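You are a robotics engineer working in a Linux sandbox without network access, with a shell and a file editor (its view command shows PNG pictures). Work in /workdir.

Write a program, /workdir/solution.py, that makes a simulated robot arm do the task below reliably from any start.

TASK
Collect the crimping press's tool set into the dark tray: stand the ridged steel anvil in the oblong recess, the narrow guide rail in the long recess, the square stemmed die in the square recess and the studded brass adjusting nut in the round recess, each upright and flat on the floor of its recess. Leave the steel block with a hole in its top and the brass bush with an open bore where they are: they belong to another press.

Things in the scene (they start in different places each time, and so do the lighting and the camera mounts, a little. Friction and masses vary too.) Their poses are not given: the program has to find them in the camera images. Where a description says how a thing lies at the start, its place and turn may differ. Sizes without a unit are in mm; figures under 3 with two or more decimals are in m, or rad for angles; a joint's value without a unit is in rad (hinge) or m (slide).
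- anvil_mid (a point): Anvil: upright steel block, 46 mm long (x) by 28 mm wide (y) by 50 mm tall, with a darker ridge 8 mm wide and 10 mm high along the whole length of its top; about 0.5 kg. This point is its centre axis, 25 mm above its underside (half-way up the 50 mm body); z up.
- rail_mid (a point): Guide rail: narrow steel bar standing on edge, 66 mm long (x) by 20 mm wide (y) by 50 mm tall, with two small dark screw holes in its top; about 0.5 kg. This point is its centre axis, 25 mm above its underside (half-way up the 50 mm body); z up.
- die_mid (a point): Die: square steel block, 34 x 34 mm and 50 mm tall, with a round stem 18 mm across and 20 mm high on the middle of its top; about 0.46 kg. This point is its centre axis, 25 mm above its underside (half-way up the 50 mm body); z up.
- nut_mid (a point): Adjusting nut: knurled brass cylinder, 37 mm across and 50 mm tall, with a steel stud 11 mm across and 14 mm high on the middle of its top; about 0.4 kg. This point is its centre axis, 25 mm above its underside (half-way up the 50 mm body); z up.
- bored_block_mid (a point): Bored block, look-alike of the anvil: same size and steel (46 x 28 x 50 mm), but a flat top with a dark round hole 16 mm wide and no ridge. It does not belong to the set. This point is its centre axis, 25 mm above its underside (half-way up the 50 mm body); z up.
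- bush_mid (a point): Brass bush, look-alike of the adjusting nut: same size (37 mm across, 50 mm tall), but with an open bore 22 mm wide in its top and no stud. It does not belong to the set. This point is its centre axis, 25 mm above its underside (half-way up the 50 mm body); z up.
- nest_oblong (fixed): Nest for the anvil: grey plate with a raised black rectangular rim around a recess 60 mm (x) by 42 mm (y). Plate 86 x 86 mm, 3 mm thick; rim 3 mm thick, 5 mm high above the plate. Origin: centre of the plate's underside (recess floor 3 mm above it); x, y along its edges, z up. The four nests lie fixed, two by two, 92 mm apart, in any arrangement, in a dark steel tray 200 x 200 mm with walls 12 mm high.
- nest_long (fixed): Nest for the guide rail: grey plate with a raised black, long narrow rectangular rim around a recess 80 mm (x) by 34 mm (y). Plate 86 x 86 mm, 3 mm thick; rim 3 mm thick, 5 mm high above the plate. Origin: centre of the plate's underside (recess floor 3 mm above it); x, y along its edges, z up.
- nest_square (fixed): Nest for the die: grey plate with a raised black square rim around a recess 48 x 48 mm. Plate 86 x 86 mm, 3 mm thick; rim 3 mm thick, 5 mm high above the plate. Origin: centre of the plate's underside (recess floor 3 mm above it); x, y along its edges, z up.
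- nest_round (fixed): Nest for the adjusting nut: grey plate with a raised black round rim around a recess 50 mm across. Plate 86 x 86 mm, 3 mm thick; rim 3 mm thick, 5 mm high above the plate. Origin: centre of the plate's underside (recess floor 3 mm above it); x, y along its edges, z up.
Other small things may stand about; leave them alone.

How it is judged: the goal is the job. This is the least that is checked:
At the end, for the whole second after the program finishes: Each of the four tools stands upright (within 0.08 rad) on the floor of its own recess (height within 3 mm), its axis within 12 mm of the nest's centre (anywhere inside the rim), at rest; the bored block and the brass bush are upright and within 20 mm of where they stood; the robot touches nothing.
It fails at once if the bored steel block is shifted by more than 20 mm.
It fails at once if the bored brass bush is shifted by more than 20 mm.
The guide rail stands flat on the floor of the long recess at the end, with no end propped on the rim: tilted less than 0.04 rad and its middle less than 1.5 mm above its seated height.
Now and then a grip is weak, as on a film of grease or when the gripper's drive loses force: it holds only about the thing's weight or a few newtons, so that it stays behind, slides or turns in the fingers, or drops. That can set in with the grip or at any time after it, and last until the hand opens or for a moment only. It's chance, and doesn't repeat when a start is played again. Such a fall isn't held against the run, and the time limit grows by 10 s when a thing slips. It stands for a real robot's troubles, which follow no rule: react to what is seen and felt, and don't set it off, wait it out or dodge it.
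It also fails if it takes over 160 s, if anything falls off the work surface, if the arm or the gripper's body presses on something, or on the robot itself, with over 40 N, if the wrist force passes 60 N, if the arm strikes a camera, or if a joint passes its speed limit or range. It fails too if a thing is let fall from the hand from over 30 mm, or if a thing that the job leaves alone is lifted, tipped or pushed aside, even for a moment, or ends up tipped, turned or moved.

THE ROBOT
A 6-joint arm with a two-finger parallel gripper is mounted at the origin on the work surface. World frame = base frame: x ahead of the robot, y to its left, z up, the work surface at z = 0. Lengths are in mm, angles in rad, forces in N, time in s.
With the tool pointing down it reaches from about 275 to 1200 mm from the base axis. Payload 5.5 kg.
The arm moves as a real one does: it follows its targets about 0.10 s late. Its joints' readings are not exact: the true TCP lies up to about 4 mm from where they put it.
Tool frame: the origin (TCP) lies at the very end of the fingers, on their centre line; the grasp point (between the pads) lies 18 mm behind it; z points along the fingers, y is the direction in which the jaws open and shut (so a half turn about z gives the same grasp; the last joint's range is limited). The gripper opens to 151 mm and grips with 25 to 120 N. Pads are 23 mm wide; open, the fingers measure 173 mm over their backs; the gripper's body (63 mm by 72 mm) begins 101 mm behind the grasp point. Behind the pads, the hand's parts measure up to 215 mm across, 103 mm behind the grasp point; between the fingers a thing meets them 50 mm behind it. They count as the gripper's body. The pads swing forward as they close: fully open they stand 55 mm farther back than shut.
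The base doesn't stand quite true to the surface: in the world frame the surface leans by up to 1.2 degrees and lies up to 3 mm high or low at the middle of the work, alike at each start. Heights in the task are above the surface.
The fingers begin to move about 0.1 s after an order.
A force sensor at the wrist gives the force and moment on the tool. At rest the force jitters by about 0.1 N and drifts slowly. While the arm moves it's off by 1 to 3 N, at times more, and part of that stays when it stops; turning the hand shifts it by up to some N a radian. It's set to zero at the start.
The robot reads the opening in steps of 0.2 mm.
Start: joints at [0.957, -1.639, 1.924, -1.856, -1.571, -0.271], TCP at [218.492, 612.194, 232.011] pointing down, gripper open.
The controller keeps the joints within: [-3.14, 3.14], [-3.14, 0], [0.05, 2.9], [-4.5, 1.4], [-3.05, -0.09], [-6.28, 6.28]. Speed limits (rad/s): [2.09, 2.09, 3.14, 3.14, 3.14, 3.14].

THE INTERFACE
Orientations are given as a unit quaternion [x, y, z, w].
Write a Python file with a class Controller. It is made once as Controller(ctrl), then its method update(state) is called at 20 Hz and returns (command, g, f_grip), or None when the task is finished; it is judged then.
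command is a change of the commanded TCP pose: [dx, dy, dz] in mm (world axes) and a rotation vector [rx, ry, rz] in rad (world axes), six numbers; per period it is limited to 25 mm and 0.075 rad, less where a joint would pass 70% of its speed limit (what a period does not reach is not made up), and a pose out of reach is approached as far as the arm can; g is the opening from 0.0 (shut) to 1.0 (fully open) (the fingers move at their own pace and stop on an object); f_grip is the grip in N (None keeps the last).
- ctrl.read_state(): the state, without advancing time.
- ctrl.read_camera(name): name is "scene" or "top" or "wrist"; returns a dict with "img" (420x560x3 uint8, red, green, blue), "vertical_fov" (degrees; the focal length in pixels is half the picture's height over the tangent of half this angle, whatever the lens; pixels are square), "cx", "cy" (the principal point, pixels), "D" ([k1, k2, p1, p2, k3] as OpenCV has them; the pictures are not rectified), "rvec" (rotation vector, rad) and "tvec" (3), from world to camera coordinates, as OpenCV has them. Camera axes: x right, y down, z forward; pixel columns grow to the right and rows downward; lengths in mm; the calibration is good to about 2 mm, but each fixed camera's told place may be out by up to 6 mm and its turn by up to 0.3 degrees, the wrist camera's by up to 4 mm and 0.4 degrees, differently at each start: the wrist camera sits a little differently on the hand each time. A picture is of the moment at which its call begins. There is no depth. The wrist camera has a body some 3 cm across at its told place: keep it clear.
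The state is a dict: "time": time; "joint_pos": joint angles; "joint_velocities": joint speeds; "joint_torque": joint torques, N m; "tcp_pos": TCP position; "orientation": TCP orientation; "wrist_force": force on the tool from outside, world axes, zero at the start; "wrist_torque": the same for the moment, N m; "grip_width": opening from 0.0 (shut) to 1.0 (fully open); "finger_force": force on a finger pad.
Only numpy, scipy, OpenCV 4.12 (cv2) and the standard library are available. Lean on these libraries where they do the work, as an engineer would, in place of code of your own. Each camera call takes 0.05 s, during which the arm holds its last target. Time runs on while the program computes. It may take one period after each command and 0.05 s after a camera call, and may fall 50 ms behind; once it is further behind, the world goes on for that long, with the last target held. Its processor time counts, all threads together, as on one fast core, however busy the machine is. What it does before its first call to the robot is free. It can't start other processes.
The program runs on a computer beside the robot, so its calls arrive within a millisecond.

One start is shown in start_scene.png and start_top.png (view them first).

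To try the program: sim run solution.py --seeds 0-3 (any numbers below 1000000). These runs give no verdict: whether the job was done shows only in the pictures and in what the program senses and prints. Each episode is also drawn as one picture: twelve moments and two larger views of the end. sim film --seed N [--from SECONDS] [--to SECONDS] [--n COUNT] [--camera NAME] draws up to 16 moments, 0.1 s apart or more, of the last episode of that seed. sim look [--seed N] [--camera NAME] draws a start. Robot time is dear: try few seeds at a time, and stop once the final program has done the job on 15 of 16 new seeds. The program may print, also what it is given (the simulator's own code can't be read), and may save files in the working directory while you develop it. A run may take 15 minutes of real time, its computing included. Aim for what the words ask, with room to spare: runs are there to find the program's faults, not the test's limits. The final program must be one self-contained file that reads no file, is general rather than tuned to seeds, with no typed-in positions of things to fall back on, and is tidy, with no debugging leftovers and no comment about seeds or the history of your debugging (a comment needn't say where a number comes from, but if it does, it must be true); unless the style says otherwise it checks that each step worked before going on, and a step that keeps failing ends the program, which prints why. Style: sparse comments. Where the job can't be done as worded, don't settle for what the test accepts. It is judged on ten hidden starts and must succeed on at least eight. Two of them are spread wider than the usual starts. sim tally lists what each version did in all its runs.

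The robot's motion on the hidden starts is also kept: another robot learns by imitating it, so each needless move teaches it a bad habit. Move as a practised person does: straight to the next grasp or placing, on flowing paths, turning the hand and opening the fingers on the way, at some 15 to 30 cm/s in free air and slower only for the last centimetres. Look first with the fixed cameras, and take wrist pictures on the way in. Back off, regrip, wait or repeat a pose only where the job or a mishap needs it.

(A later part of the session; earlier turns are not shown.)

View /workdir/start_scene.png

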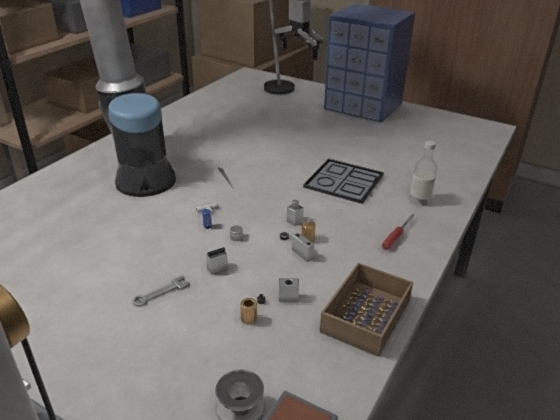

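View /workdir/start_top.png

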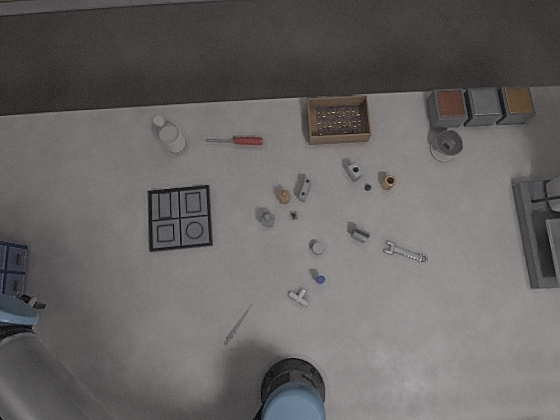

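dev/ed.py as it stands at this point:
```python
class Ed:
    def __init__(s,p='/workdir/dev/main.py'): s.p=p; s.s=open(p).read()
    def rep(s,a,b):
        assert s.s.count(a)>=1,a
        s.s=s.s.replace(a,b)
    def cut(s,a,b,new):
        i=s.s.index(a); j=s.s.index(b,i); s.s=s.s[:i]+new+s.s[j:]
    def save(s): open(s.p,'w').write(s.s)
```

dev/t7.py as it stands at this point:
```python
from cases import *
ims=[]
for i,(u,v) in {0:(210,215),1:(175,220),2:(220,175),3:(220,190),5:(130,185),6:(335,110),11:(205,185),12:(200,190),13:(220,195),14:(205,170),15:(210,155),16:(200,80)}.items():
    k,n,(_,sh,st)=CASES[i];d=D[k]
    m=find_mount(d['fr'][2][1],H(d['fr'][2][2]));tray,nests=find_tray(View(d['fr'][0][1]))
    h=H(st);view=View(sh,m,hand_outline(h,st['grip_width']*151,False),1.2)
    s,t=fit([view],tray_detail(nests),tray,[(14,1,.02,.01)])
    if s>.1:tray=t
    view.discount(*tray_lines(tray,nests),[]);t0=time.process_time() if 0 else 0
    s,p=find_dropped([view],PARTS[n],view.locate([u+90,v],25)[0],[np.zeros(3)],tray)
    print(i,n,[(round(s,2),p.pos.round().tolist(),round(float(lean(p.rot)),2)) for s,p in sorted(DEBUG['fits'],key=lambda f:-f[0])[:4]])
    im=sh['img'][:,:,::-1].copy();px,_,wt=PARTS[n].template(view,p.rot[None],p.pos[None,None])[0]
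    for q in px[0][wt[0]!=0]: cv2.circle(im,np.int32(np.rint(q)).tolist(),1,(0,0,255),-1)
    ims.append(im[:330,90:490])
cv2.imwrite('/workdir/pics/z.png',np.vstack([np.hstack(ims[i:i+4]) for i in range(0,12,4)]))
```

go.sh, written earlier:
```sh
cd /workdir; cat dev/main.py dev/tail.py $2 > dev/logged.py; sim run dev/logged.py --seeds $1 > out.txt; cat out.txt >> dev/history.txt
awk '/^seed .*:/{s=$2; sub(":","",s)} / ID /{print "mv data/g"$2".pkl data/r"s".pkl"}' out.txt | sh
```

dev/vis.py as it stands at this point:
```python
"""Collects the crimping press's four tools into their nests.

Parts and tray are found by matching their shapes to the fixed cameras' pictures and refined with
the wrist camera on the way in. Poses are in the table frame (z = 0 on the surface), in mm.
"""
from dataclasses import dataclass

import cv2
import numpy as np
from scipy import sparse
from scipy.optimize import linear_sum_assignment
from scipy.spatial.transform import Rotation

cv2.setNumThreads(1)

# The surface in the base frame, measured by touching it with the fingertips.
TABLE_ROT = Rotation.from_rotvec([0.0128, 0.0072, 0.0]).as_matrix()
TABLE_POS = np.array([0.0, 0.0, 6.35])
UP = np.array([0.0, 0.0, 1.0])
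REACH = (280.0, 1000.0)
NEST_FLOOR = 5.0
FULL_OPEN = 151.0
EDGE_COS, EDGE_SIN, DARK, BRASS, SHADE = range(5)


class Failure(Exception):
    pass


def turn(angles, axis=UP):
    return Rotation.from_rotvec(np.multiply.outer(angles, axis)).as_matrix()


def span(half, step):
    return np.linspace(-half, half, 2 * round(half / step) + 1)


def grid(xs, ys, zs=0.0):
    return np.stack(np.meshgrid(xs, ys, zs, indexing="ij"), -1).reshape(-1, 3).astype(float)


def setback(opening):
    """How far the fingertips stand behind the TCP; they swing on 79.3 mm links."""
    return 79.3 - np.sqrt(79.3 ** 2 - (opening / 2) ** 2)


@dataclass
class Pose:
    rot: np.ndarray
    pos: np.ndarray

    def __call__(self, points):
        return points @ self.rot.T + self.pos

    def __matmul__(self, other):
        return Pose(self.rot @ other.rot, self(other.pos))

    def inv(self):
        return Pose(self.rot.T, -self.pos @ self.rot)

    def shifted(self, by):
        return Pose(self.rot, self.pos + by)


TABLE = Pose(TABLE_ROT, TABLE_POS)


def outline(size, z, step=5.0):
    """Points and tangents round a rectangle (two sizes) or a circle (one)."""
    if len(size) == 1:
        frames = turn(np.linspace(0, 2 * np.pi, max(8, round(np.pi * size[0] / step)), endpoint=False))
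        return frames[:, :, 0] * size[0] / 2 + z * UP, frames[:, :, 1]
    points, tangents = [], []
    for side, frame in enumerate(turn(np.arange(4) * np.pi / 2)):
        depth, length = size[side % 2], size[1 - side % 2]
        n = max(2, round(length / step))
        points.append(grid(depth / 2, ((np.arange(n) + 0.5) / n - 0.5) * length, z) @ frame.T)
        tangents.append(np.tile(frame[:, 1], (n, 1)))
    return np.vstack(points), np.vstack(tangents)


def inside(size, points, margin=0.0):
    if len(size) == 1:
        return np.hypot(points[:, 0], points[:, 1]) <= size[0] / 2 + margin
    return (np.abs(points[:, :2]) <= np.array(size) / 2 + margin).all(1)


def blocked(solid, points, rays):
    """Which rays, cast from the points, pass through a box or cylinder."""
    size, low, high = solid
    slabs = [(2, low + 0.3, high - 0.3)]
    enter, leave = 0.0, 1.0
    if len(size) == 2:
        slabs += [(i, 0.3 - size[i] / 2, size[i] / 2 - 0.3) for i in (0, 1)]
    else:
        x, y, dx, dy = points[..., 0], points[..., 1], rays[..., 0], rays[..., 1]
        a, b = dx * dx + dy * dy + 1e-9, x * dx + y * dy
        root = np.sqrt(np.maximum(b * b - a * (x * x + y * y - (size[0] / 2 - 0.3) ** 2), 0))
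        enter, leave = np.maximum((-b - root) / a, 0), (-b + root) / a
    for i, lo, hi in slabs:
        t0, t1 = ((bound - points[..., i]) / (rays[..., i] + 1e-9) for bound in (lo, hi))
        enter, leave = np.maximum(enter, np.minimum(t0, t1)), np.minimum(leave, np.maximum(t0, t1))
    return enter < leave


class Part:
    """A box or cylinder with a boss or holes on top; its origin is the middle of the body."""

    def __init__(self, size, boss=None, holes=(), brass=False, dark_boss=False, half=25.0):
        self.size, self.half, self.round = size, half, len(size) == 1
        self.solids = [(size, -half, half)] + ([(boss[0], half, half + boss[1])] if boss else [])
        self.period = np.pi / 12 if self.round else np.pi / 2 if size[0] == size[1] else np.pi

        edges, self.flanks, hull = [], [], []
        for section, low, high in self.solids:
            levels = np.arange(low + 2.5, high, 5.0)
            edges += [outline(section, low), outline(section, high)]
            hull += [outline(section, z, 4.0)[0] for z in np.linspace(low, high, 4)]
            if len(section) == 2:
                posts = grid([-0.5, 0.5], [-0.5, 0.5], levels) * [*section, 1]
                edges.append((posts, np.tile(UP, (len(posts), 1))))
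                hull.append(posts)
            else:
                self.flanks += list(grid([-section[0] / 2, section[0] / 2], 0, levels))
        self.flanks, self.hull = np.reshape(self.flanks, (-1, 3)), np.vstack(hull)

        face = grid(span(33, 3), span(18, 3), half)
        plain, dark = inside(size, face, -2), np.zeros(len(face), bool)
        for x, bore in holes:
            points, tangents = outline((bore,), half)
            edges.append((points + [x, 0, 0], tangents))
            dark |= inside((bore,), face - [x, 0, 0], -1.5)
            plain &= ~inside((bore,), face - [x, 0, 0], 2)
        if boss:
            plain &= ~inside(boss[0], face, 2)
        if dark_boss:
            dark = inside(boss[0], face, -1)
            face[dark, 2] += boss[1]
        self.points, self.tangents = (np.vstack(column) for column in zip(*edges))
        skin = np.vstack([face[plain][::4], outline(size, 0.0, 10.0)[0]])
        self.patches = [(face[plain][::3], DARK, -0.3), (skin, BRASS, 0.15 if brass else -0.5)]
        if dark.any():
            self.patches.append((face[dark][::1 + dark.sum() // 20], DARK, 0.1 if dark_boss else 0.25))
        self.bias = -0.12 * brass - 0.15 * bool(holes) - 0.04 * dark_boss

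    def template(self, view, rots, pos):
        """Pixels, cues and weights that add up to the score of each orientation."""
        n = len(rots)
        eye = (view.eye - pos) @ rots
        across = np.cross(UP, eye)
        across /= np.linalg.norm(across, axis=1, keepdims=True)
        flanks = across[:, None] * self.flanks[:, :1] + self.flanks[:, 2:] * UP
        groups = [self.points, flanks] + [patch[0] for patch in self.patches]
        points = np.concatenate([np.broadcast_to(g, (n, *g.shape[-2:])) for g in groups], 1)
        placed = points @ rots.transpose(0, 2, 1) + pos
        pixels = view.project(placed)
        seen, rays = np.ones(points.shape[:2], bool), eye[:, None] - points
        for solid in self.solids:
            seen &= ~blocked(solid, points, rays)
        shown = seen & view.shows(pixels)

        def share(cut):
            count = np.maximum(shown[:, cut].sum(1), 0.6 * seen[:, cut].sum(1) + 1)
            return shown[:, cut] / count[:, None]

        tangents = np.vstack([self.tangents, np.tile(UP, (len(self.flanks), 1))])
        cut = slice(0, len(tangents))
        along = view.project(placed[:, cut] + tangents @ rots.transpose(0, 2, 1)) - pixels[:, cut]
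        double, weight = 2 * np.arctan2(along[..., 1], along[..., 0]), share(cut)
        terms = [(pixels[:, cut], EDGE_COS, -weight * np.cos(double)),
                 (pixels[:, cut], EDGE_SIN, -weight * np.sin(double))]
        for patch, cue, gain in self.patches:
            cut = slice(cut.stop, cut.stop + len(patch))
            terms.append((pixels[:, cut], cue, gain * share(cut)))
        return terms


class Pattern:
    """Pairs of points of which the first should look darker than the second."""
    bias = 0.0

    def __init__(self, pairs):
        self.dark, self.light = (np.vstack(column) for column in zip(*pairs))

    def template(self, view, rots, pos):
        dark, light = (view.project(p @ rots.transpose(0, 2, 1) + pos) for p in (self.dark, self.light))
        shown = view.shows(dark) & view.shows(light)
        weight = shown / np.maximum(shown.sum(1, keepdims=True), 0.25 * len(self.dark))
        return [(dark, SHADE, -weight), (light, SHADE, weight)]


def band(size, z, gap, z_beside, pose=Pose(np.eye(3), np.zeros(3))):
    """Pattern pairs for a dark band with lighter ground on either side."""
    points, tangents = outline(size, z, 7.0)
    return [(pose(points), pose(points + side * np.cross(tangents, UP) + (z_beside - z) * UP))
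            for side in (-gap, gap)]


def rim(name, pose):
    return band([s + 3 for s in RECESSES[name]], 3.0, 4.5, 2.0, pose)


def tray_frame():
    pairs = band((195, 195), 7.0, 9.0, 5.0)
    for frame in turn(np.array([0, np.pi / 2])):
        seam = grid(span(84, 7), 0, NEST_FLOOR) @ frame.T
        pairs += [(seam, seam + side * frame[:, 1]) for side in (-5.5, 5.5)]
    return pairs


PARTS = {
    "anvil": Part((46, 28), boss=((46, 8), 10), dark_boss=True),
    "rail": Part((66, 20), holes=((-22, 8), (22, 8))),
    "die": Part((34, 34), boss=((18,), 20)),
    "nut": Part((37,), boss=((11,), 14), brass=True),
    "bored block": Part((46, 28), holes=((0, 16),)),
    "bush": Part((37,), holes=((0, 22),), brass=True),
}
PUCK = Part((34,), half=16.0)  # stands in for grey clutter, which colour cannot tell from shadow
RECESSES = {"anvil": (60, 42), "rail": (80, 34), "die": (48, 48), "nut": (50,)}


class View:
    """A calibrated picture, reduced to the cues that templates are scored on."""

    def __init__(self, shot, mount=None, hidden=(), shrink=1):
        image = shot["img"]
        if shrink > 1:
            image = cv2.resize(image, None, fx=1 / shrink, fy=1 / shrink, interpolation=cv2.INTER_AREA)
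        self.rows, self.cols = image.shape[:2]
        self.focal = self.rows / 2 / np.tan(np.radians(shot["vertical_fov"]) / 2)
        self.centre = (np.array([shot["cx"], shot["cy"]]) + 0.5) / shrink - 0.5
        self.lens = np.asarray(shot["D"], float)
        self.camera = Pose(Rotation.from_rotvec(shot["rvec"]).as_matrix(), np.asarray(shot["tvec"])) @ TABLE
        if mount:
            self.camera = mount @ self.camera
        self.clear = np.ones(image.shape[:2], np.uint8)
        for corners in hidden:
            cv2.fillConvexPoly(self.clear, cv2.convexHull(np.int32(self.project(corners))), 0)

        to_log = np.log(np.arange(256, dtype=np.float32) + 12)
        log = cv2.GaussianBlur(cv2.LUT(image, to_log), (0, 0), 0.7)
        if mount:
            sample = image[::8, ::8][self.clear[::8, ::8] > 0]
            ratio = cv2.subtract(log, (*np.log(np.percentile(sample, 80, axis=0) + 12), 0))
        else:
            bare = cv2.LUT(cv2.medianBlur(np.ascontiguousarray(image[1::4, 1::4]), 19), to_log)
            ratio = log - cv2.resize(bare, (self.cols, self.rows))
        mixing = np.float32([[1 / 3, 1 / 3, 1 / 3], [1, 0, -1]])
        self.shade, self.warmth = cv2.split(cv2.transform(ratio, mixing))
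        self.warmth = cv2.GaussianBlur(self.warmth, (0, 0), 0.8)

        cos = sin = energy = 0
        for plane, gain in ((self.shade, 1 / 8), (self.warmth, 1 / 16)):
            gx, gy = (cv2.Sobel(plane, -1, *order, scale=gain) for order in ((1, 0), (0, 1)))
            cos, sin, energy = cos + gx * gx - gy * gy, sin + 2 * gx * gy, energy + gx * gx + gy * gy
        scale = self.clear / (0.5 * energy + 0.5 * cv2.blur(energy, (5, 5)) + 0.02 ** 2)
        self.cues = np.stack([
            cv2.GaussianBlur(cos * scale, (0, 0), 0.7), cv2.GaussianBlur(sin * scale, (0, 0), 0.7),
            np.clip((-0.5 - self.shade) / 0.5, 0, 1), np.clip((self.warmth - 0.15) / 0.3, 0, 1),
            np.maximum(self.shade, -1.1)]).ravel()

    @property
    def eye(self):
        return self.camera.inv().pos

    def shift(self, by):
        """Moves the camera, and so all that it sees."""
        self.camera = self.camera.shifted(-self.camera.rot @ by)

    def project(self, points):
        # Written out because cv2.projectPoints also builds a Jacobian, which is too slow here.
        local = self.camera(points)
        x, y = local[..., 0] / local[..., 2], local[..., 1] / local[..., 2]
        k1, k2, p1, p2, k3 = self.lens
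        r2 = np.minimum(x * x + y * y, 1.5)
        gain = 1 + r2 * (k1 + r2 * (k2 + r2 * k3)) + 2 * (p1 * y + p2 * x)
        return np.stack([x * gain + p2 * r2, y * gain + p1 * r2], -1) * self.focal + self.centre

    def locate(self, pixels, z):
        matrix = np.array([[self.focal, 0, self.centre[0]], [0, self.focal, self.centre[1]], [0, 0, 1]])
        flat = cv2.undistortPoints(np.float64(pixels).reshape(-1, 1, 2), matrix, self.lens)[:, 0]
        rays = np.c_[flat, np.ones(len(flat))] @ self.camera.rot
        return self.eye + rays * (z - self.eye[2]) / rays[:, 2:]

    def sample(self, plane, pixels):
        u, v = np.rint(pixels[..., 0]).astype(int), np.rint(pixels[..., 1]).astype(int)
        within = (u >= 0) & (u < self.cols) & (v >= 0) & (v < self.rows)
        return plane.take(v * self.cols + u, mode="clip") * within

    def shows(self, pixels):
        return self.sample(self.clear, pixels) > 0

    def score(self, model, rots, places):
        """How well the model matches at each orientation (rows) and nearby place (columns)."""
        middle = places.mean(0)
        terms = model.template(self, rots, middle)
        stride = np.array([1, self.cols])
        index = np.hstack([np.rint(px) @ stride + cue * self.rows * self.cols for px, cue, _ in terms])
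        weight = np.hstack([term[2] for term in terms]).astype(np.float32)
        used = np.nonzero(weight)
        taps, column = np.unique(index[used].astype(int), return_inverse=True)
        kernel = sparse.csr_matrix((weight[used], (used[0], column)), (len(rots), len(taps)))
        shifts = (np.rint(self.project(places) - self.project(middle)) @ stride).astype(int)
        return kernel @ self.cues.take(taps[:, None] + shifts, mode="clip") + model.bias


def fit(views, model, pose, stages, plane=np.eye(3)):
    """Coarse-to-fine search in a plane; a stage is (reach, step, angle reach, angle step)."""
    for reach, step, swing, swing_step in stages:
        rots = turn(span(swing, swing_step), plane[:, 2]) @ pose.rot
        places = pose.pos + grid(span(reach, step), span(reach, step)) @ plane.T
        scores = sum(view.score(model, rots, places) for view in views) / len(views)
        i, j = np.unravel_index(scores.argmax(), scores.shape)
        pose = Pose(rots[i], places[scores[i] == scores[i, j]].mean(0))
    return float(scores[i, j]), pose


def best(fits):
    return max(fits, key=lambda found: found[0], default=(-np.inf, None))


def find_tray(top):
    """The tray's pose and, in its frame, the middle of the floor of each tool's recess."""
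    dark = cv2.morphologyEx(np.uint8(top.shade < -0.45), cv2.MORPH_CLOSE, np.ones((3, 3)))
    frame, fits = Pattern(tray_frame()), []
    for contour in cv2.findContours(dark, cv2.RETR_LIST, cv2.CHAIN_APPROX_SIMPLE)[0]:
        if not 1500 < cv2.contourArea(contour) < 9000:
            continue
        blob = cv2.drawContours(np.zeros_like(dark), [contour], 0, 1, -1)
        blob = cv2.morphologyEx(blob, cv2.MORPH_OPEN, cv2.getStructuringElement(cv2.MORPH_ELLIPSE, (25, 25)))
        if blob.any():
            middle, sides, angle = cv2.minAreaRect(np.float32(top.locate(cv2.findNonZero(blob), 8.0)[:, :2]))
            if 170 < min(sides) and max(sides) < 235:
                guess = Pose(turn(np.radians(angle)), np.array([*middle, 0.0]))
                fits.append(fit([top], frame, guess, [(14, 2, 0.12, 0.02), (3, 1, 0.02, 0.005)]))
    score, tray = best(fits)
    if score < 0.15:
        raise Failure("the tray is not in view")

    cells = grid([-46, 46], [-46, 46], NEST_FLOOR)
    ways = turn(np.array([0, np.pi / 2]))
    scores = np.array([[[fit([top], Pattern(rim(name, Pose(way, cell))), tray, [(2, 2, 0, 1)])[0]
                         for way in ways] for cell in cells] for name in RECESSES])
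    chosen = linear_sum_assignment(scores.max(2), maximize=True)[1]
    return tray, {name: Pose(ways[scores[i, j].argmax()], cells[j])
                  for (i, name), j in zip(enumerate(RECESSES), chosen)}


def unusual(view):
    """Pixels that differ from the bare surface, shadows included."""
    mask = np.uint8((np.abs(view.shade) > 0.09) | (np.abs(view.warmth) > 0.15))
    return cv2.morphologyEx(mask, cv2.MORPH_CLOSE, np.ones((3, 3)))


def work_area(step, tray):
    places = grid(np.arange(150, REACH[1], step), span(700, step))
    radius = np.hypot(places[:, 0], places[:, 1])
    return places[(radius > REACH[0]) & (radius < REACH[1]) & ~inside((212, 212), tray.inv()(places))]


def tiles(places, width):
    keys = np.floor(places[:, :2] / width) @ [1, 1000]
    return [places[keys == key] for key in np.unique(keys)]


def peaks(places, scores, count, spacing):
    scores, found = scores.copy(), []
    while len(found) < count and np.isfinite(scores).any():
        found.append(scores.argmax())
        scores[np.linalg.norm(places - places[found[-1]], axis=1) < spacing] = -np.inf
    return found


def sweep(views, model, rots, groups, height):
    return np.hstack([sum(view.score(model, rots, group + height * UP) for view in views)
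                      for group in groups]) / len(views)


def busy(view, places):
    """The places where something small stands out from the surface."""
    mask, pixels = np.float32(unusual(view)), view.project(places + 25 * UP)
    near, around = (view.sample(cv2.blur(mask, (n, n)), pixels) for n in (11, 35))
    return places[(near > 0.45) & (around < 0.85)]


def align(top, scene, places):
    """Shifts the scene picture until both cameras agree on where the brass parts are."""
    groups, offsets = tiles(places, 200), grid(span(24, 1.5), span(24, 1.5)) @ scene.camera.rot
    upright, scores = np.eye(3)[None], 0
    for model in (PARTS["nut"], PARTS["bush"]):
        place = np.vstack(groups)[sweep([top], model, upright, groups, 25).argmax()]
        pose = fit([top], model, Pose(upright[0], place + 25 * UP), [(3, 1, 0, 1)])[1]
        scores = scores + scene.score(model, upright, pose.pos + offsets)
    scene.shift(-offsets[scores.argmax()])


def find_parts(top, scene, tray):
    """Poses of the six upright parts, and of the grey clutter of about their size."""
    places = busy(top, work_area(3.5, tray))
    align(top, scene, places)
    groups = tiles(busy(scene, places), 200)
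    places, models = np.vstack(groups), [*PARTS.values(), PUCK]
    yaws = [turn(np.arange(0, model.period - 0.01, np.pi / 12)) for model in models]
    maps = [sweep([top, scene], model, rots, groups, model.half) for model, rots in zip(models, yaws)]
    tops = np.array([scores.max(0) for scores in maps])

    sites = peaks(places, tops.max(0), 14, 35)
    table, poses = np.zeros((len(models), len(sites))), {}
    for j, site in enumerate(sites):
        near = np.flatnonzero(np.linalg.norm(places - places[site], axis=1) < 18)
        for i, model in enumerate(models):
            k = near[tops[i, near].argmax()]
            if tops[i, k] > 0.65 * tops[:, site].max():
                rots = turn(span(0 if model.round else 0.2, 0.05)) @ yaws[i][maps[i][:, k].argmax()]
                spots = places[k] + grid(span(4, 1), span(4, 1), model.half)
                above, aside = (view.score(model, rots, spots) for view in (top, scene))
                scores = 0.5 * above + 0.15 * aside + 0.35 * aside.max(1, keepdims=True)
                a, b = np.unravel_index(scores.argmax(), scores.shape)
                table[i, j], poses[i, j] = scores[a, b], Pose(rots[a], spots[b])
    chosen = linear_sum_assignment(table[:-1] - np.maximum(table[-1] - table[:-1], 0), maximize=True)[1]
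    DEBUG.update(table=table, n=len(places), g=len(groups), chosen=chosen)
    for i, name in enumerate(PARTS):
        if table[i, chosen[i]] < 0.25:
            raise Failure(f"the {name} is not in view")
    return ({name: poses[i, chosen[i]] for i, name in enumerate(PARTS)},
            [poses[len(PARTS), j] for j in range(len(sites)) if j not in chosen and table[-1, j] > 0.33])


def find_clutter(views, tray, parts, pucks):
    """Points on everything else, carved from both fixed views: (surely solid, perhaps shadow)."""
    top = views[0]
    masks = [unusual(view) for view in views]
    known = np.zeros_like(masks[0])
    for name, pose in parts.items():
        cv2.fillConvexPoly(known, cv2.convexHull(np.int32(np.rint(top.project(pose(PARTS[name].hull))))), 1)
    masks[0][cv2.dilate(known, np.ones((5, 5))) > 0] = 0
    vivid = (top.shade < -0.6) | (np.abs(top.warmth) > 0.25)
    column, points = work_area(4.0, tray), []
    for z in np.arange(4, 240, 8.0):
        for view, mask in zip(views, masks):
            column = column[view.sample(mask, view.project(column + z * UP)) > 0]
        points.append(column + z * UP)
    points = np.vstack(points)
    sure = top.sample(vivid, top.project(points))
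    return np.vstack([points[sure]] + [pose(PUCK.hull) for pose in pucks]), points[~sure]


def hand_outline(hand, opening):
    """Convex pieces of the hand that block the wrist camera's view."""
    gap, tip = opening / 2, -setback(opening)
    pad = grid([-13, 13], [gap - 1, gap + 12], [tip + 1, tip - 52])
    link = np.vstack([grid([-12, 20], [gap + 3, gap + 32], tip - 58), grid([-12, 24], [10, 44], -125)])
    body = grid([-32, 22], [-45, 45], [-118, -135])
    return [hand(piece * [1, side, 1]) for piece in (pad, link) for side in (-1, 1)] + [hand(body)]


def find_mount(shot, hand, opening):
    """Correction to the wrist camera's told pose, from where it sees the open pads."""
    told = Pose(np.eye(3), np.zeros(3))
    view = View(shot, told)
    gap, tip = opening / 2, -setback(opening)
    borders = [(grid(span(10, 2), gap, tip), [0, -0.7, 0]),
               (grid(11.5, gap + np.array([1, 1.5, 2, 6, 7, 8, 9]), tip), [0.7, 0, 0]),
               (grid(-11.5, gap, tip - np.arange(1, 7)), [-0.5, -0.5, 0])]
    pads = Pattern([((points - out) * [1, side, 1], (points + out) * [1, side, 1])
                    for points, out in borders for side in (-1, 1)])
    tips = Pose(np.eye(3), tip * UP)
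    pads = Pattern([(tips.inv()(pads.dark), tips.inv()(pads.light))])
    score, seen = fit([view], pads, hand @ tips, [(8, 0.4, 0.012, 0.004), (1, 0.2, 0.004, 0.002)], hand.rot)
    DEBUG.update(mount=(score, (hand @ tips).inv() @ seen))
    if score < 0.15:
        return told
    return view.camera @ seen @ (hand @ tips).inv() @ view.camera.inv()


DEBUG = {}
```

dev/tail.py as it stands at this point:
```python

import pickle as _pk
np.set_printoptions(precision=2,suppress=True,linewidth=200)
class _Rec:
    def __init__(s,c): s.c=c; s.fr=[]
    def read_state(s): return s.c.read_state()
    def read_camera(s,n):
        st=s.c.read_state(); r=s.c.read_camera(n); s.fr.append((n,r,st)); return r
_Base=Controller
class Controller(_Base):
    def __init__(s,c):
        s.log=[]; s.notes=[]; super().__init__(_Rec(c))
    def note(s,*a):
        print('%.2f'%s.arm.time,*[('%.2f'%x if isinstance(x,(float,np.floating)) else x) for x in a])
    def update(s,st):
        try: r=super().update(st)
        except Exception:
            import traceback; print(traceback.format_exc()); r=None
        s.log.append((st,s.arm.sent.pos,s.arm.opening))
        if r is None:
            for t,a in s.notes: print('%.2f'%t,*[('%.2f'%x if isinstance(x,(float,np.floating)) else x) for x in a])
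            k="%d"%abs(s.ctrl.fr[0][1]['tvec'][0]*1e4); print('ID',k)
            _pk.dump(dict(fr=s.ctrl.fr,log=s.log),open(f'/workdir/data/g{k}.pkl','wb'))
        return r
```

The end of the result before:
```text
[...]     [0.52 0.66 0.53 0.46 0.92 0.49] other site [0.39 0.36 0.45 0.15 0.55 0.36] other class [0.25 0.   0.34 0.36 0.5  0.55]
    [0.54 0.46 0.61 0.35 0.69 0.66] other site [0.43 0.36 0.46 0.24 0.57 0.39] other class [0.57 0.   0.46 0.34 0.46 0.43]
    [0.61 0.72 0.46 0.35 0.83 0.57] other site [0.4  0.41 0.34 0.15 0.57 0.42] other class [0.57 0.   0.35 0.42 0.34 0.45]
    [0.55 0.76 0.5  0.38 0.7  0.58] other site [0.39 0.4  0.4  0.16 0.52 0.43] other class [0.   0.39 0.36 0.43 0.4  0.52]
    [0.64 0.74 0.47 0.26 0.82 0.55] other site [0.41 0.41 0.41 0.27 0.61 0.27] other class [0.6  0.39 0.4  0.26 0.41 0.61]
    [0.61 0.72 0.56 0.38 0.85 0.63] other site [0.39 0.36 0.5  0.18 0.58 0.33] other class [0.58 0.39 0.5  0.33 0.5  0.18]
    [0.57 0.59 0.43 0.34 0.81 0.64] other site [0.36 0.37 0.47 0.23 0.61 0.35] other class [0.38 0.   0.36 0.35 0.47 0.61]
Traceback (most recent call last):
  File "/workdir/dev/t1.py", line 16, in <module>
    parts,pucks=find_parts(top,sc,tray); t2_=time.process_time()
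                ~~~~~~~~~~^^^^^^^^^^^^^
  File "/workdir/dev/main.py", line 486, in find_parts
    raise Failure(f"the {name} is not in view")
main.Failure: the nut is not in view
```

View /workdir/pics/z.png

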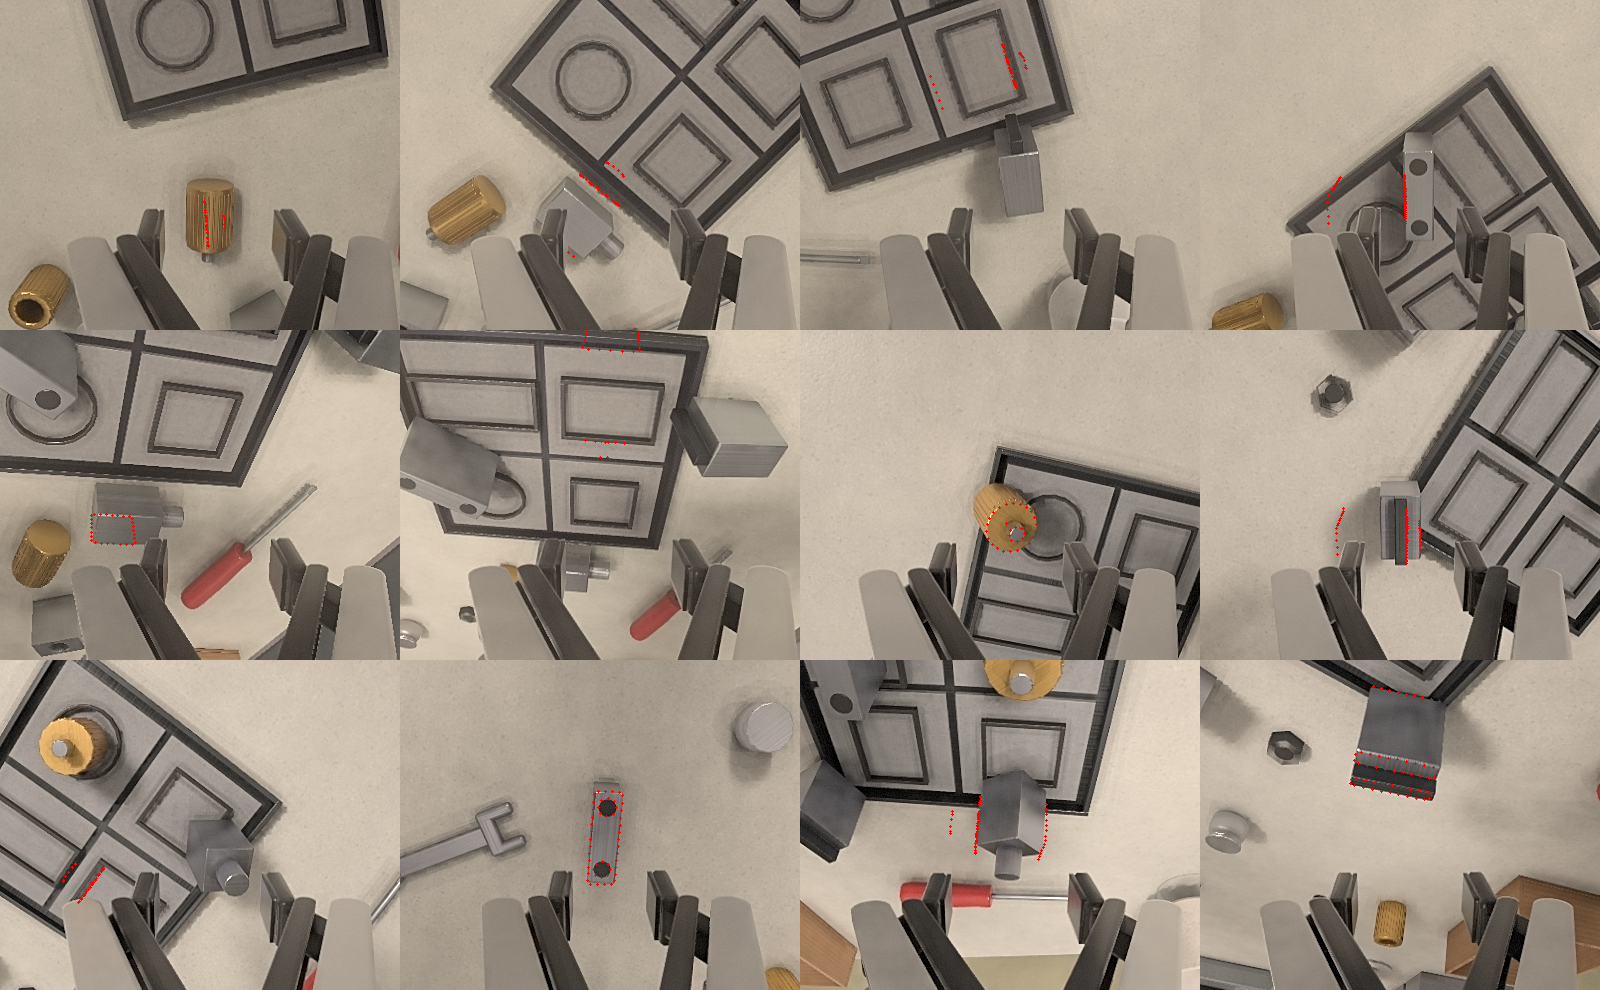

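```bash
cd /workdir; PYTHONPATH=dev python3 - <<'E'
from ed import Ed
e=Ed()
e.cut("            section = np.subtract","            levels","")
e.cut("        self.solids = [","        self.period",'''        # Rounded edges and knurling make the parts look a little slimmer than they measure.
        self.solids = [(np.subtract(size, 1.6 if self.round else 0.8), -half, half)]
        if boss:
            self.solids.append((np.subtract(boss[0], 0.8), half, half + boss[1]))
''')
e.save()
E
cd dev; export OPENBLAS_NUM_THREADS=1; python3 t7.py & python3 t5.py >t5.txt & python3 t1.py | grep other; wait; cat t5.txt
```

View /workdir/pics/z.png

```text
0 nut [(0.57, [587.0, 82.0, 18.0], 1.57), (0.57, [588.0, 81.0, 18.0], 1.59), (0.57, [588.0, 82.0, 18.0], 1.59), (0.36, [588.0, 85.0, 28.0], 0.26)]
1 die [(0.54, [638.0, 151.0, 30.0], 1.46), (0.5, [638.0, 151.0, 31.0], 1.69), (0.44, [629.0, 151.0, 30.0], 1.4), (0.41, [640.0, 239.0, 38.0], 0.02)]
2 anvil [(0.54, [724.0, 351.0, 35.0], 1.78), (0.44, [724.0, 352.0, 37.0], 1.36), (0.42, [721.0, 341.0, 33.0], 1.49), (0.39, [727.0, 343.0, 24.0], 1.8)]
3 rail [(0.64, [535.0, 267.0, 30.0], 0.1), (0.63, [535.0, 266.0, 31.0], 0.06), (0.62, [535.0, 266.0, 28.0], 3.11), (0.62, [535.0, 266.0, 28.0], 3.11)]
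5 die [(0.46, [637.0, 156.0, 24.0], 1.57), (0.46, [635.0, 160.0, 27.0], 1.52), (0.39, [641.0, 114.0, 25.0], 1.52), (0.33, [631.0, 147.0, 27.0], 1.51)]
6 anvil [(0.59, [709.0, 353.0, 33.0], 1.3), (0.47, [705.0, 356.0, 38.0], 1.86), (0.38, [639.0, 351.0, 22.0], 1.79), (0.36, [708.0, 353.0, 34.0], 0.21)]
11 nut [(0.56, [479.0, 262.0, 28.0], 0.24), (0.54, [478.0, 262.0, 28.0], 0.23), (0.53, [479.0, 263.0, 32.0], 0.22), (0.18, [486.0, 264.0, 23.0], 1.82)]
12 anvil [(0.63, [601.0, 68.0, 36.0], 0.04), (0.62, [602.0, 69.0, 30.0], 0.03), (0.62, [609.0, 72.0, 32.0], 0.24), (0.5, [623.0, 35.0, 28.0], 1.6)]
13 die [(0.49, [635.0, 79.0, 33.0], 1.66), (0.48, [635.0, 204.0, 30.0], 0.29), (0.43, [639.0, 72.0, 24.0], 1.55), (0.34, [603.0, 227.0, 26.0], 1.66)]
14 rail [(0.74, [457.0, -269.0, 30.0], 0.0), (0.72, [457.0, -267.0, 38.0], 2.94), (0.72, [457.0, -267.0, 38.0], 2.94), (0.72, [456.0, -268.0, 32.0], 0.0)]
15 die [(0.61, [638.0, 204.0, 33.0], 0.3), (0.56, [641.0, 204.0, 31.0], 0.3), (0.39, [715.0, 194.0, 32.0], 1.61), (0.36, [723.0, 191.0, 23.0], 1.56)]
16 anvil [(0.76, [598.0, 73.0, 37.0], 0.03), (0.72, [598.0, 71.0, 36.0], 0.02), (0.64, [598.0, 57.0, 27.0], 0.12), (0.55, [601.0, 54.0, 28.0], 1.56)]
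    [0.52 0.65 0.51 0.45 0.83 0.54] other site [0.34 0.31 0.45 0.26 0.54 0.43] other class [0.47 0.34 0.36 0.43 0.45 0.54]
    [0.64 0.55 0.59 0.54 0.79 0.79] other site [0.42 0.31 0.39 0.34 0.67 0.55] other class [0.67 0.   0.38 0.55 0.42 0.34]
    [0.61 0.73 0.44 0.45 0.82 0.65] other site [0.38 0.39 0.3  0.25 0.58 0.57] other class [0.58 0.24 0.32 0.57 0.38 0.25]
    [0.61 0.76 0.42 0.45 0.77 0.68] other site [0.33 0.38 0.34 0.25 0.54 0.55] other class [0.54 0.33 0.31 0.55 0.34 0.47]
    [0.73 0.76 0.49 0.42 0.86 0.64] other site [0.42 0.33 0.36 0.28 0.68 0.47] other class [0.68 0.35 0.45 0.47 0.42 0.55]
    [0.69 0.71 0.63 0.44 0.8  0.73] other site [0.39 0.32 0.36 0.23 0.69 0.44] other class [0.69 0.   0.5  0.44 0.39 0.46]
    [0.61 0.58 0.5  0.45 0.76 0.69] other site [0.37 0.37 0.42 0.26 0.6  0.52] other class [0.5  0.33 0.36 0.52 0.37 0.6 ]
    [0.6  0.67 0.42 0.33 0.77 0.58] other site [0.36 0.46 0.32 0.14 0.58 0.45] other class [0.58 0.36 0.41 0.45 0.33 0.44]
    [0.61 0.71 0.47 0.39 0.76 0.68] other site [0.39 0.41 0.34 0.24 0.57 0.41] other class [0.56 0.33 0.44 0.41 0.39 0.57]
    [0.56 0.61 0.61 0.5  0.83 0.57] other site [0.46 0.32 0.36 0.28 0.53 0.53] other class [0.53 0.37 0.49 0.53 0.46 0.5 ]
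    [0.59 0.72 0.52 0.41 0.76 0.71] other site [0.31 0.48 0.42 0.37 0.47 0.38] other class [0.47 0.31 0.38 0.41 0.42 0.47]
    [0.64 0.61 0.5  0.41 0.77 0.67] other site [0.37 0.35 0.41 0.27 0.56 0.52] other class [0.55 0.37 0.29 0.52 0.41 0.56]
1 pads 0.564924418926239 [ -2.7  -2.1 -57.5]
   nut 0.68 [-2.87 -0.  ] height 20.1 pitch -0.02 | 0.67 [-2.85  0.05] 20.6
   die 0.63 [-2.37  0.62] height 20.8 pitch 0.00 | 0.63 [-2.37  0.62] 20.8
[(0.74, 22, 11), (0.74, 22, 13), (0.77, 22, 12)]
   rail 0.75 [-2.85  0.05] height 22.1 pitch 0.00 | 0.75 [-2.85  0.05] 22.1
   anvil 0.68 [-0.62  0.  ] height 24.1 pitch 0.00 | 0.68 [-0.62  0.  ] 24.1
2 pads 0.4647121727466583 [ -4.3   1.5 -56.5]
   anvil 0.72 [-1.12 -0.5 ] height 23.5 pitch 0.00 | 0.72 [-1.12 -0.5 ] 23.5
   die 0.61 [-2.88 -0.37] height 21.9 pitch -0.02 | 0.59 [-2.38 -0.37] 24.4
[(0.73, 21.5, 12), (0.73, 22, 11), (0.76, 22, 12)]
   rail 0.77 [-0.6   0.05] height 23.6 pitch 0.00 | 0.77 [-0.6   0.05] 23.6
   nut 0.75 [-1.12  0.13] height 20.6 pitch 0.00 | 0.75 [-1.12  0.13] 20.6
4 pads 0.48953503370285034 [ -0.4   0.4 -53.5]
   anvil 0.71 [-0.62  0.  ] height 23.1 pitch 0.00 | 0.71 [-0.62  0.  ] 23.1
[(0.68, 22, 11), (0.69, 22, 13), (0.72, 22, 12)]
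   rail 0.72 [-1.75 -0.  ] height 22.3 pitch -0.02 | 0.71 [-2.38 -0.  ] 22.8
   die 0.62 [ 0.62 -0.  ] height 23.9 pitch 0.00 | 0.62 [ 0.62 -0.  ] 23.9
   nut 0.64 [-1.12 -0.  ] height 20.2 pitch -0.02 | 0.62 [-1.75 -0.  ] 20.7
```

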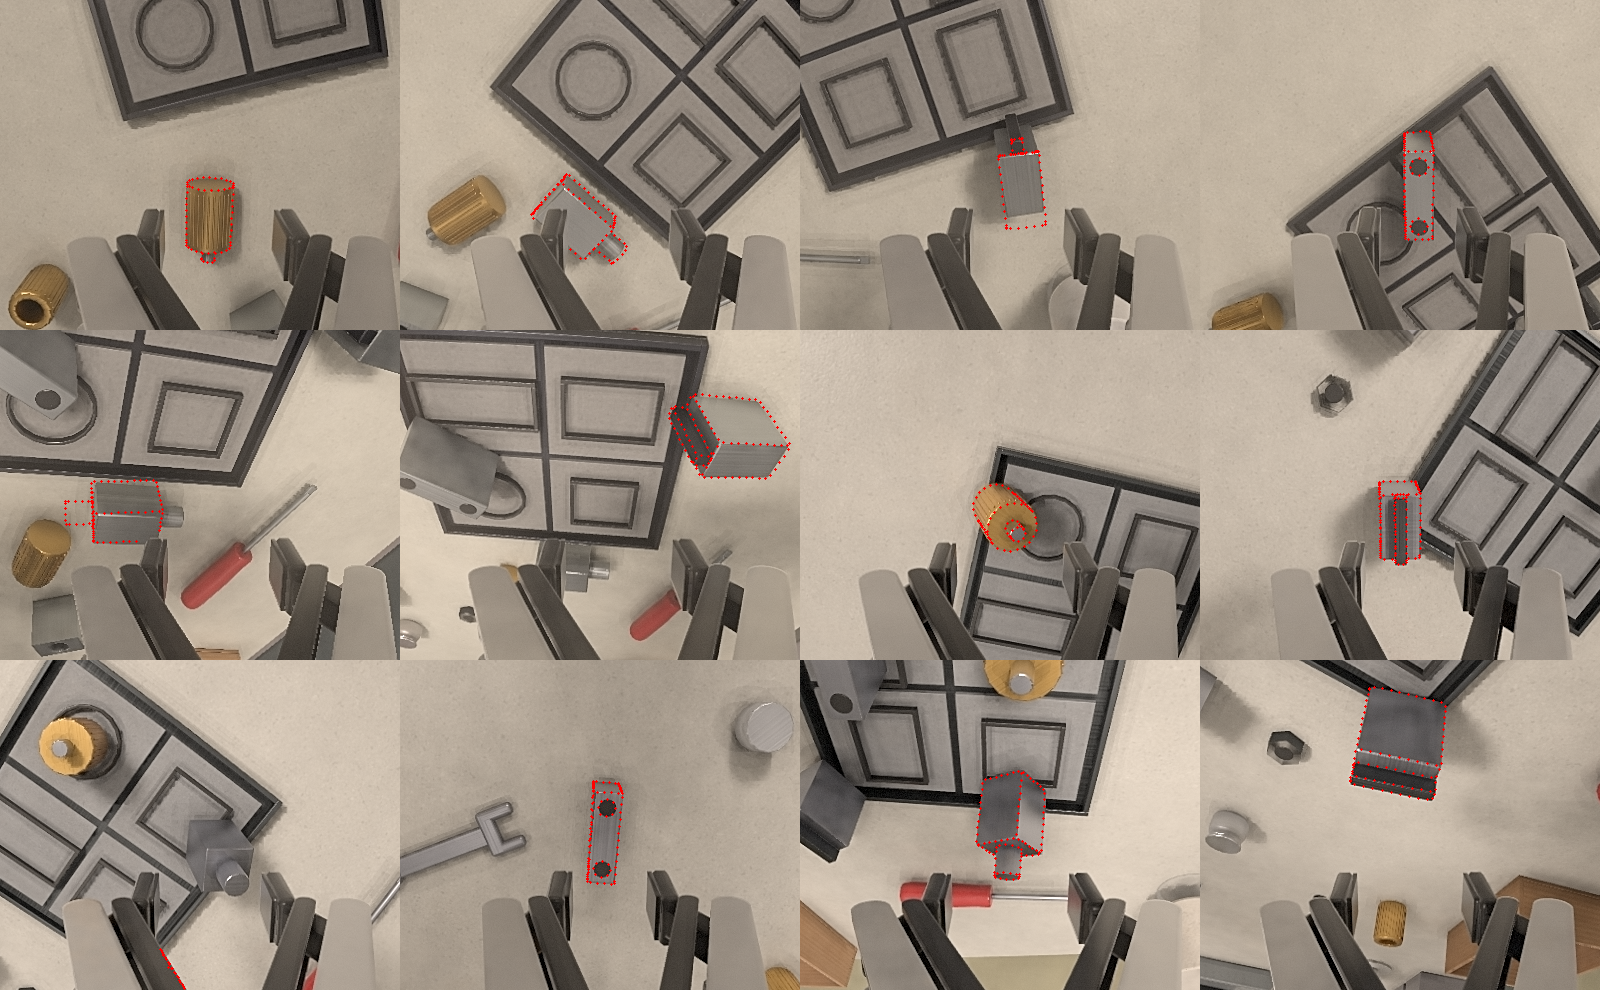

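```bash
cd /workdir; PYTHONPATH=dev python3 - <<'E'
from ed import Ed
e=Ed()
e.rep("1.6 if self.round else 0.8","2.0 if self.round else 1.0")
e.rep("(self.warmth - 0.15) / 0.3","(self.warmth - 0.12) / 0.2"); e.rep("-0.33 * brass","-0.3 * brass")
e.rep("        self.clear &= 1 - self.silhouette(shapes)","        self.clear &= 1 - cv2.dilate(self.silhouette(shapes), np.ones((3, 3)))")
e.rep("grid([-12, 16], [14, 48], -125)","grid([-12, 16], [11, 50], -125), grid([-12, 16], 11, -112 if opening > 70 else -125)")
e.rep("                fits.append(settle(views, part, Pose(rots[way], places[k] + rest.pos)))","                score, pose = settle(views, part, Pose(rots[way], places[k] + rest.pos))\n                fits.append((score - 0.01 * lean(pose.rot), pose))")
e.save()
e=Ed('dev/tail.py')
e.rep("    def update(s,st):","""        if a[0]=='search': s.dump()
    def dump(s):
        k="%d"%abs(s.ctrl.fr[0][1]['tvec'][0]*1e4)
        if not hasattr(s,'told'): s.told=1; print('ID',k)
        _pk.dump(dict(fr=s.ctrl.fr,log=s.log),open(f'/workdir/data/g{k}.pkl','wb'))
    def update(s,st):""")
e.s=e.s[:e.s.index("            for t,a in s.notes")]+"            s.dump()\n        return r\n"
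e.save()
E
sh dev/go.sh 8-9 dev/topple.py; grep -v " tray " out.txt | sed 's/np.float64//g;s/array//g'
```

```text
seed 8: ran (95.77 s, 6.02 s of it while the program computed)
  peaks (forces smoothed over 0.04 s; joint_speed as a share of its limit): {'wrist_N': 11.88, 'joint_speed': 0.43}
  printed:
    1.51 plan nut 3.02 37 57 [  0.     0.   -10.19] 31.94
    4.46 sight nut 0.69 0.86 44.06 [3.11 0.25 0.  ] 0.00
    5.36 closed 34.86 27.76 [-0.27 -0.09  2.73]
    13.0 s: the nut TOPPLED at [445.06 351.59  56.  ].
    15.26 search nut [((0.35), ([455.21, 337.3 ,  26.07]), (1.45)), ((0.35), ([455.59, 336.46,  22.27]), (1.46)), ((0.35), ([454.99, 337.09,  22.27]), (1.45)), ((0.34), ([455.61, 336.  ,  22.87]), (1.73)), ((0.32), ([455.69, 335.89,  24.07]), (1.73))]
    ID 358015
    16.27 plan nut -7.22 37 57 [-6.59  0.   -7.13] 52.81
    17.18 sight nut 0.62 0.87 82.78 [-0.83 -0.17  0.  ] -0.03
    18.27 closed 34.44 29.51 [-1.34  0.24  3.34]
    18.43 held 0.49 [-0.71 -0.    0.71]
    22.07 landed -0.89 0.00 3.43 0.76
    22.23 miss [ 1.17  0.15 -1.06] [-0. -0.  0.]
    22.68 seated 0.54 [ 5.34 -0.19  0.  ] [0. 0. 0.]
    22.82 plan die 2.87 34 54 [ 0.    0.   -9.84] 31.27
    27.02 sight die 0.50 1.00 35.10 [1.38 1.38 0.  ] -0.09
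    28.32 closed 33.38 28.99 [ 0.69 -0.28  2.63]
    34.5 s: the die TOPPLED at [501.27  68.58  56.  ].
    36.77 search die [((0.46), ([487.78,  37.32,  17.7 ]), (1.57)), ((0.44), ([487.14,  35.51,  16.5 ]), (1.52)), ((0.39), ([487.78,  36.52,  17.7 ]), (1.62)), ((0.23), ([488.34,  24.41,  20.9 ]), (1.54)), ((0.2), ([497.83,  49.39,  21.7 ]), (1.72))]
    37.91 plan die -7.95 34 54 [ 0.   -6.13 -5.65] 38.54
    38.86 sight die 0.61 0.77 90.18 [-1.  -0.5  0. ] 0.02
    39.96 closed 33.17 27.48 [0.27 0.13 3.73]
    40.11 held 0.52 [0. 0. 0.]
    44.01 landed -1.19 0.00 4.10 0.71
    44.16 miss [ 1.65 -5.61 -1.33] [-0.  0.  0.]
    44.61 seated 0.39 [-0.72  6.58  0.  ] [ 0.    0.   -0.03]
    44.71 plan rail 3.71 20 40 [ 0.    0.   -8.63] 69.00
    50.36 sight rail 0.70 0.75 32.31 [ 3.   -0.88  0.  ] 0.02
    51.16 closed 19.02 29.51 [1.35 0.03 2.77]
    58.9 s: the rail TOPPLED at [486.78 123.98  56.  ].
    61.11 search rail [((0.64), ([492.93,  95.22,  24.2 ]), (0.0)), ((0.63), ([493.  ,  95.22,  24.2 ]), (0.02)), ((0.6), ([492.3 ,  95.84,  24.2 ]), (3.14)), ((0.6), ([492.3 ,  95.84,  24.2 ]), (3.14)), ((0.57), ([493.23,  95.82,  24.2 ]), (3.14))]
    62.96 plan rail -9.17 20 40 [ 0.    0.   -8.63] 69.00
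    63.11 sight rail 0.68 1.00 138.95 [-0.12  0.75  0.  ] -0.02
    64.21 closed 19.02 28.86 [1.55 0.   2.58]
    64.36 held 0.74 [-1.  -0.5  0. ]
    65.91 landed 4.84 0.00 8.69 0.16
    66.06 miss [0.14 0.05 4.8 ] [ 0. -0. -0.]
    66.51 seated 0.53 [ 1.2  -8.99  0.  ] [0.   0.   0.02]
    66.61 plan nut -9.67 37 57 [  0.     0.   -10.19] 14.74
    66.76 sight nut 0.69 0.99 8.09 [ 4.75 -2.25  0.  ] 0.00
    67.96 closed 34.86 27.65 [1.04 0.54 2.09]
    68.11 held 0.66 [ 0.  -0.5  0. ]
    69.16 landed 0.15 0.00 7.37 0.60
    69.31 miss [2.76 0.83 0.11] [ 0.   -0.    0.01]
    69.76 seated 0.63 [-0.48 -2.11  0.  ] [0. 0. 0.]
    69.81 plan anvil 3.40 28 48 [ 0.    0.   -9.25] 69.00
    72.71 sight anvil 0.55 1.00 35.35 [-0.17 -0.54  0.  ] 0.04
    73.96 closed 27.26 29.17 [ 1.19 -0.17  4.04]
    83.2 s: the anvil TOPPLED at [520.69 243.15  56.  ].
    85.46 search anvil [((0.5), ([542.65, 250.22,  24.2 ]), (0.0)), ((0.49), ([543.27, 250.79,  25.2 ]), (0.04)), ((0.47), ([543.42, 249.94,  23.8 ]), (0.03)), ((0.34), ([539.62, 249.69,  36.8 ]), (1.66)), ((0.33), ([540.85, 249.76,  32.2 ]), (1.65))]
    87.12 plan die -9.17 34 54 [ 0.    0.   -9.84] 12.91
    87.42 sight die 0.62 1.00 103.71 [  7.08 -10.33   0.  ] 0.02
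    88.67 closed 33.38 29.02 [ 1.61 -0.09  2.42]
    88.82 held 0.64 [-1.5 -0.5 -0. ]
    89.57 landed 0.03 0.00 7.72 0.63
    89.72 miss [-0.92 -1.13 -0.01] [ 0. -0.  0.]
    90.17 seated 0.67 [-1.6 -1.   0. ] [0. 0. 0.]
    90.22 plan anvil -8.02 28 44 [ 0.    0.   -2.25] 11.87
    90.67 sight anvil 0.73 1.00 40.93 [-2.12  0.    0.  ] 0.00
    91.87 closed 27.04 29.04 [ 1.06 -0.24  1.92]
    92.02 held 0.69 [-0.  -0.5  0. ]
    93.52 landed -0.01 0.00 8.52 0.63
    93.67 miss [ 1.63  0.87 -0.03] [ 0. -0.  0.]
    94.07 seated 0.72 [1.   0.63 0.  ] [0.   0.   0.02]
    All four tools are seated.
seed 9: ran (56.74 s, 5.64 s of it while the program computed)
  peaks (forces smoothed over 0.04 s; joint_speed as a share of its limit): {'wrist_N': 7.28, 'joint_speed': 0.35}
  printed:
    1.47 plan nut 3.84 37 57 [  0.     0.   -10.19] 15.77
    5.37 sight nut 0.71 0.86 28.79 [-4.14 -4.64  0.  ] 0.00
    6.27 closed 34.86 28.55 [-0.21 -0.07  1.55]
    13.5 s: the nut TOPPLED at [590.49 105.42  56.  ].
    15.77 search nut [((0.43), ([589.48,  79.17,  19.27]), (1.57)), ((0.43), ([589.45,  78.74,  19.27]), (1.57)), ((0.39), ([589.42,  79.1 ,  20.27]), (1.57)), ((0.36), ([589.38,  77.47,  17.07]), (1.59)), ((0.35), ([589.45,  78.34,  18.47]), (1.63))]
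    ID 222918
    16.76 plan nut -7.14 37 57 [-7.29 -0.   -5.84] 21.94
    17.56 sight nut 0.68 0.91 93.44 [0. 0. 0.] 0.00
    18.66 closed 34.44 26.77 [-1.01  0.19  4.43]
    18.81 held 0.55 [-0.86  0.    1.23]
    22.81 landed -1.32 0.00 1.02 0.84
    22.96 track 0.55 0.42 0.49 0.50 0.12
    22.96 miss [ 0.92 -0.28 -1.48] [-0.    0.    0.01]
    23.41 seated 0.39 [10.14  0.19  0.  ] [0. 0. 0.]
    23.4 s: the nut is not inside its rim.
    26.66 search nut [((0.43), ([567.09, 221.8 ,  29.8 ]), (0.03)), ((0.43), ([567.04, 221.94,  29.6 ]), (0.03)), ((0.43), ([567.67, 222.87,  31.2 ]), (0.02)), ((0.16), ([576.62, 202.9 ,  27.67]), (1.69)), ((0.14), ([578.24, 202.53,  25.27]), (1.63))]
    27.60 plan die 2.05 34 54 [ 0.    0.   -9.84] 59.03
    29.40 sight die 0.64 0.87 27.94 [0.67 0.33 0.  ] 0.05
    30.35 closed 33.38 28.95 [ 0.32 -0.47  2.97]
    37.1 s: the die TOPPLED at [647.91 144.08  56.  ].
    39.35 search die [((0.16), ([664.66, 200.38,  29.5 ]), (1.7)), ((0.16), ([650.52, 235.43,  34.6 ]), (0.26)), ((0.15), ([645.7 , 275.59,  20.7 ]), (1.7)), ((0.15), ([642.4 , 274.09,  22.7 ]), (1.65)), ((0.15), ([618.54, 198.92,  22.5 ]), (1.71))]
    42.03 search die [((0.15), ([647.22, 255.98,  31.5 ]), (1.5)), ((0.15), ([556.6 , 320.49,  20.9 ]), (1.65)), ((0.14), ([646.92, 252.58,  18.5 ]), (1.6)), ((0.12), ([636.68, 340.63,  29.7 ]), (1.88)), ((0.12), ([539.11, 316.97,  36.8 ]), (0.06))]
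    46.98 search die [((0.26), ([648.5 , -51.46,  28.3 ]), (1.73)), ((0.25), ([649.6 , -52.46,  20.3 ]), (1.49)), ((0.24), ([650.  , -60.43,  19.3 ]), (1.66)), ((0.18), ([650.  , -59.93,  19.3 ]), (1.48)), ((0.18), ([644.55, -54.46,  27.  ]), (0.18))]
    50.50 search die [((0.13), ([538.64, 180.39,  19.5 ]), (1.73)), ((0.11), ([577.99, 181.29,  24.9 ]), (1.41)), ((0.11), ([582.69, 184.29,  30.1 ]), (1.53)), ((0.09), ([537.44, 182.49,  18.3 ]), (1.53)), ((0.09), ([515.03, 162.37,  36.2 ]), (0.38))]
    54.58 search die [((0.18), ([705.59, 214.62,  17.3 ]), (1.61)), ((0.17), ([704.89, 214.62,  17.1 ]), (1.53)), ((0.17), ([760.45, 192.18,  25.1 ]), (1.69)), ((0.16), ([756.6 , 163.86,  29.7 ]), (1.65)), ((0.14), ([766.7 , 152.56,  18.3 ]), (1.56))]
    Stopped: the die cannot be found again.
seed 8 drawn, picture: /workdir/pics/film_29_8.png
seed 9 drawn, picture: /workdir/pics/film_29_9.png
2 run
```

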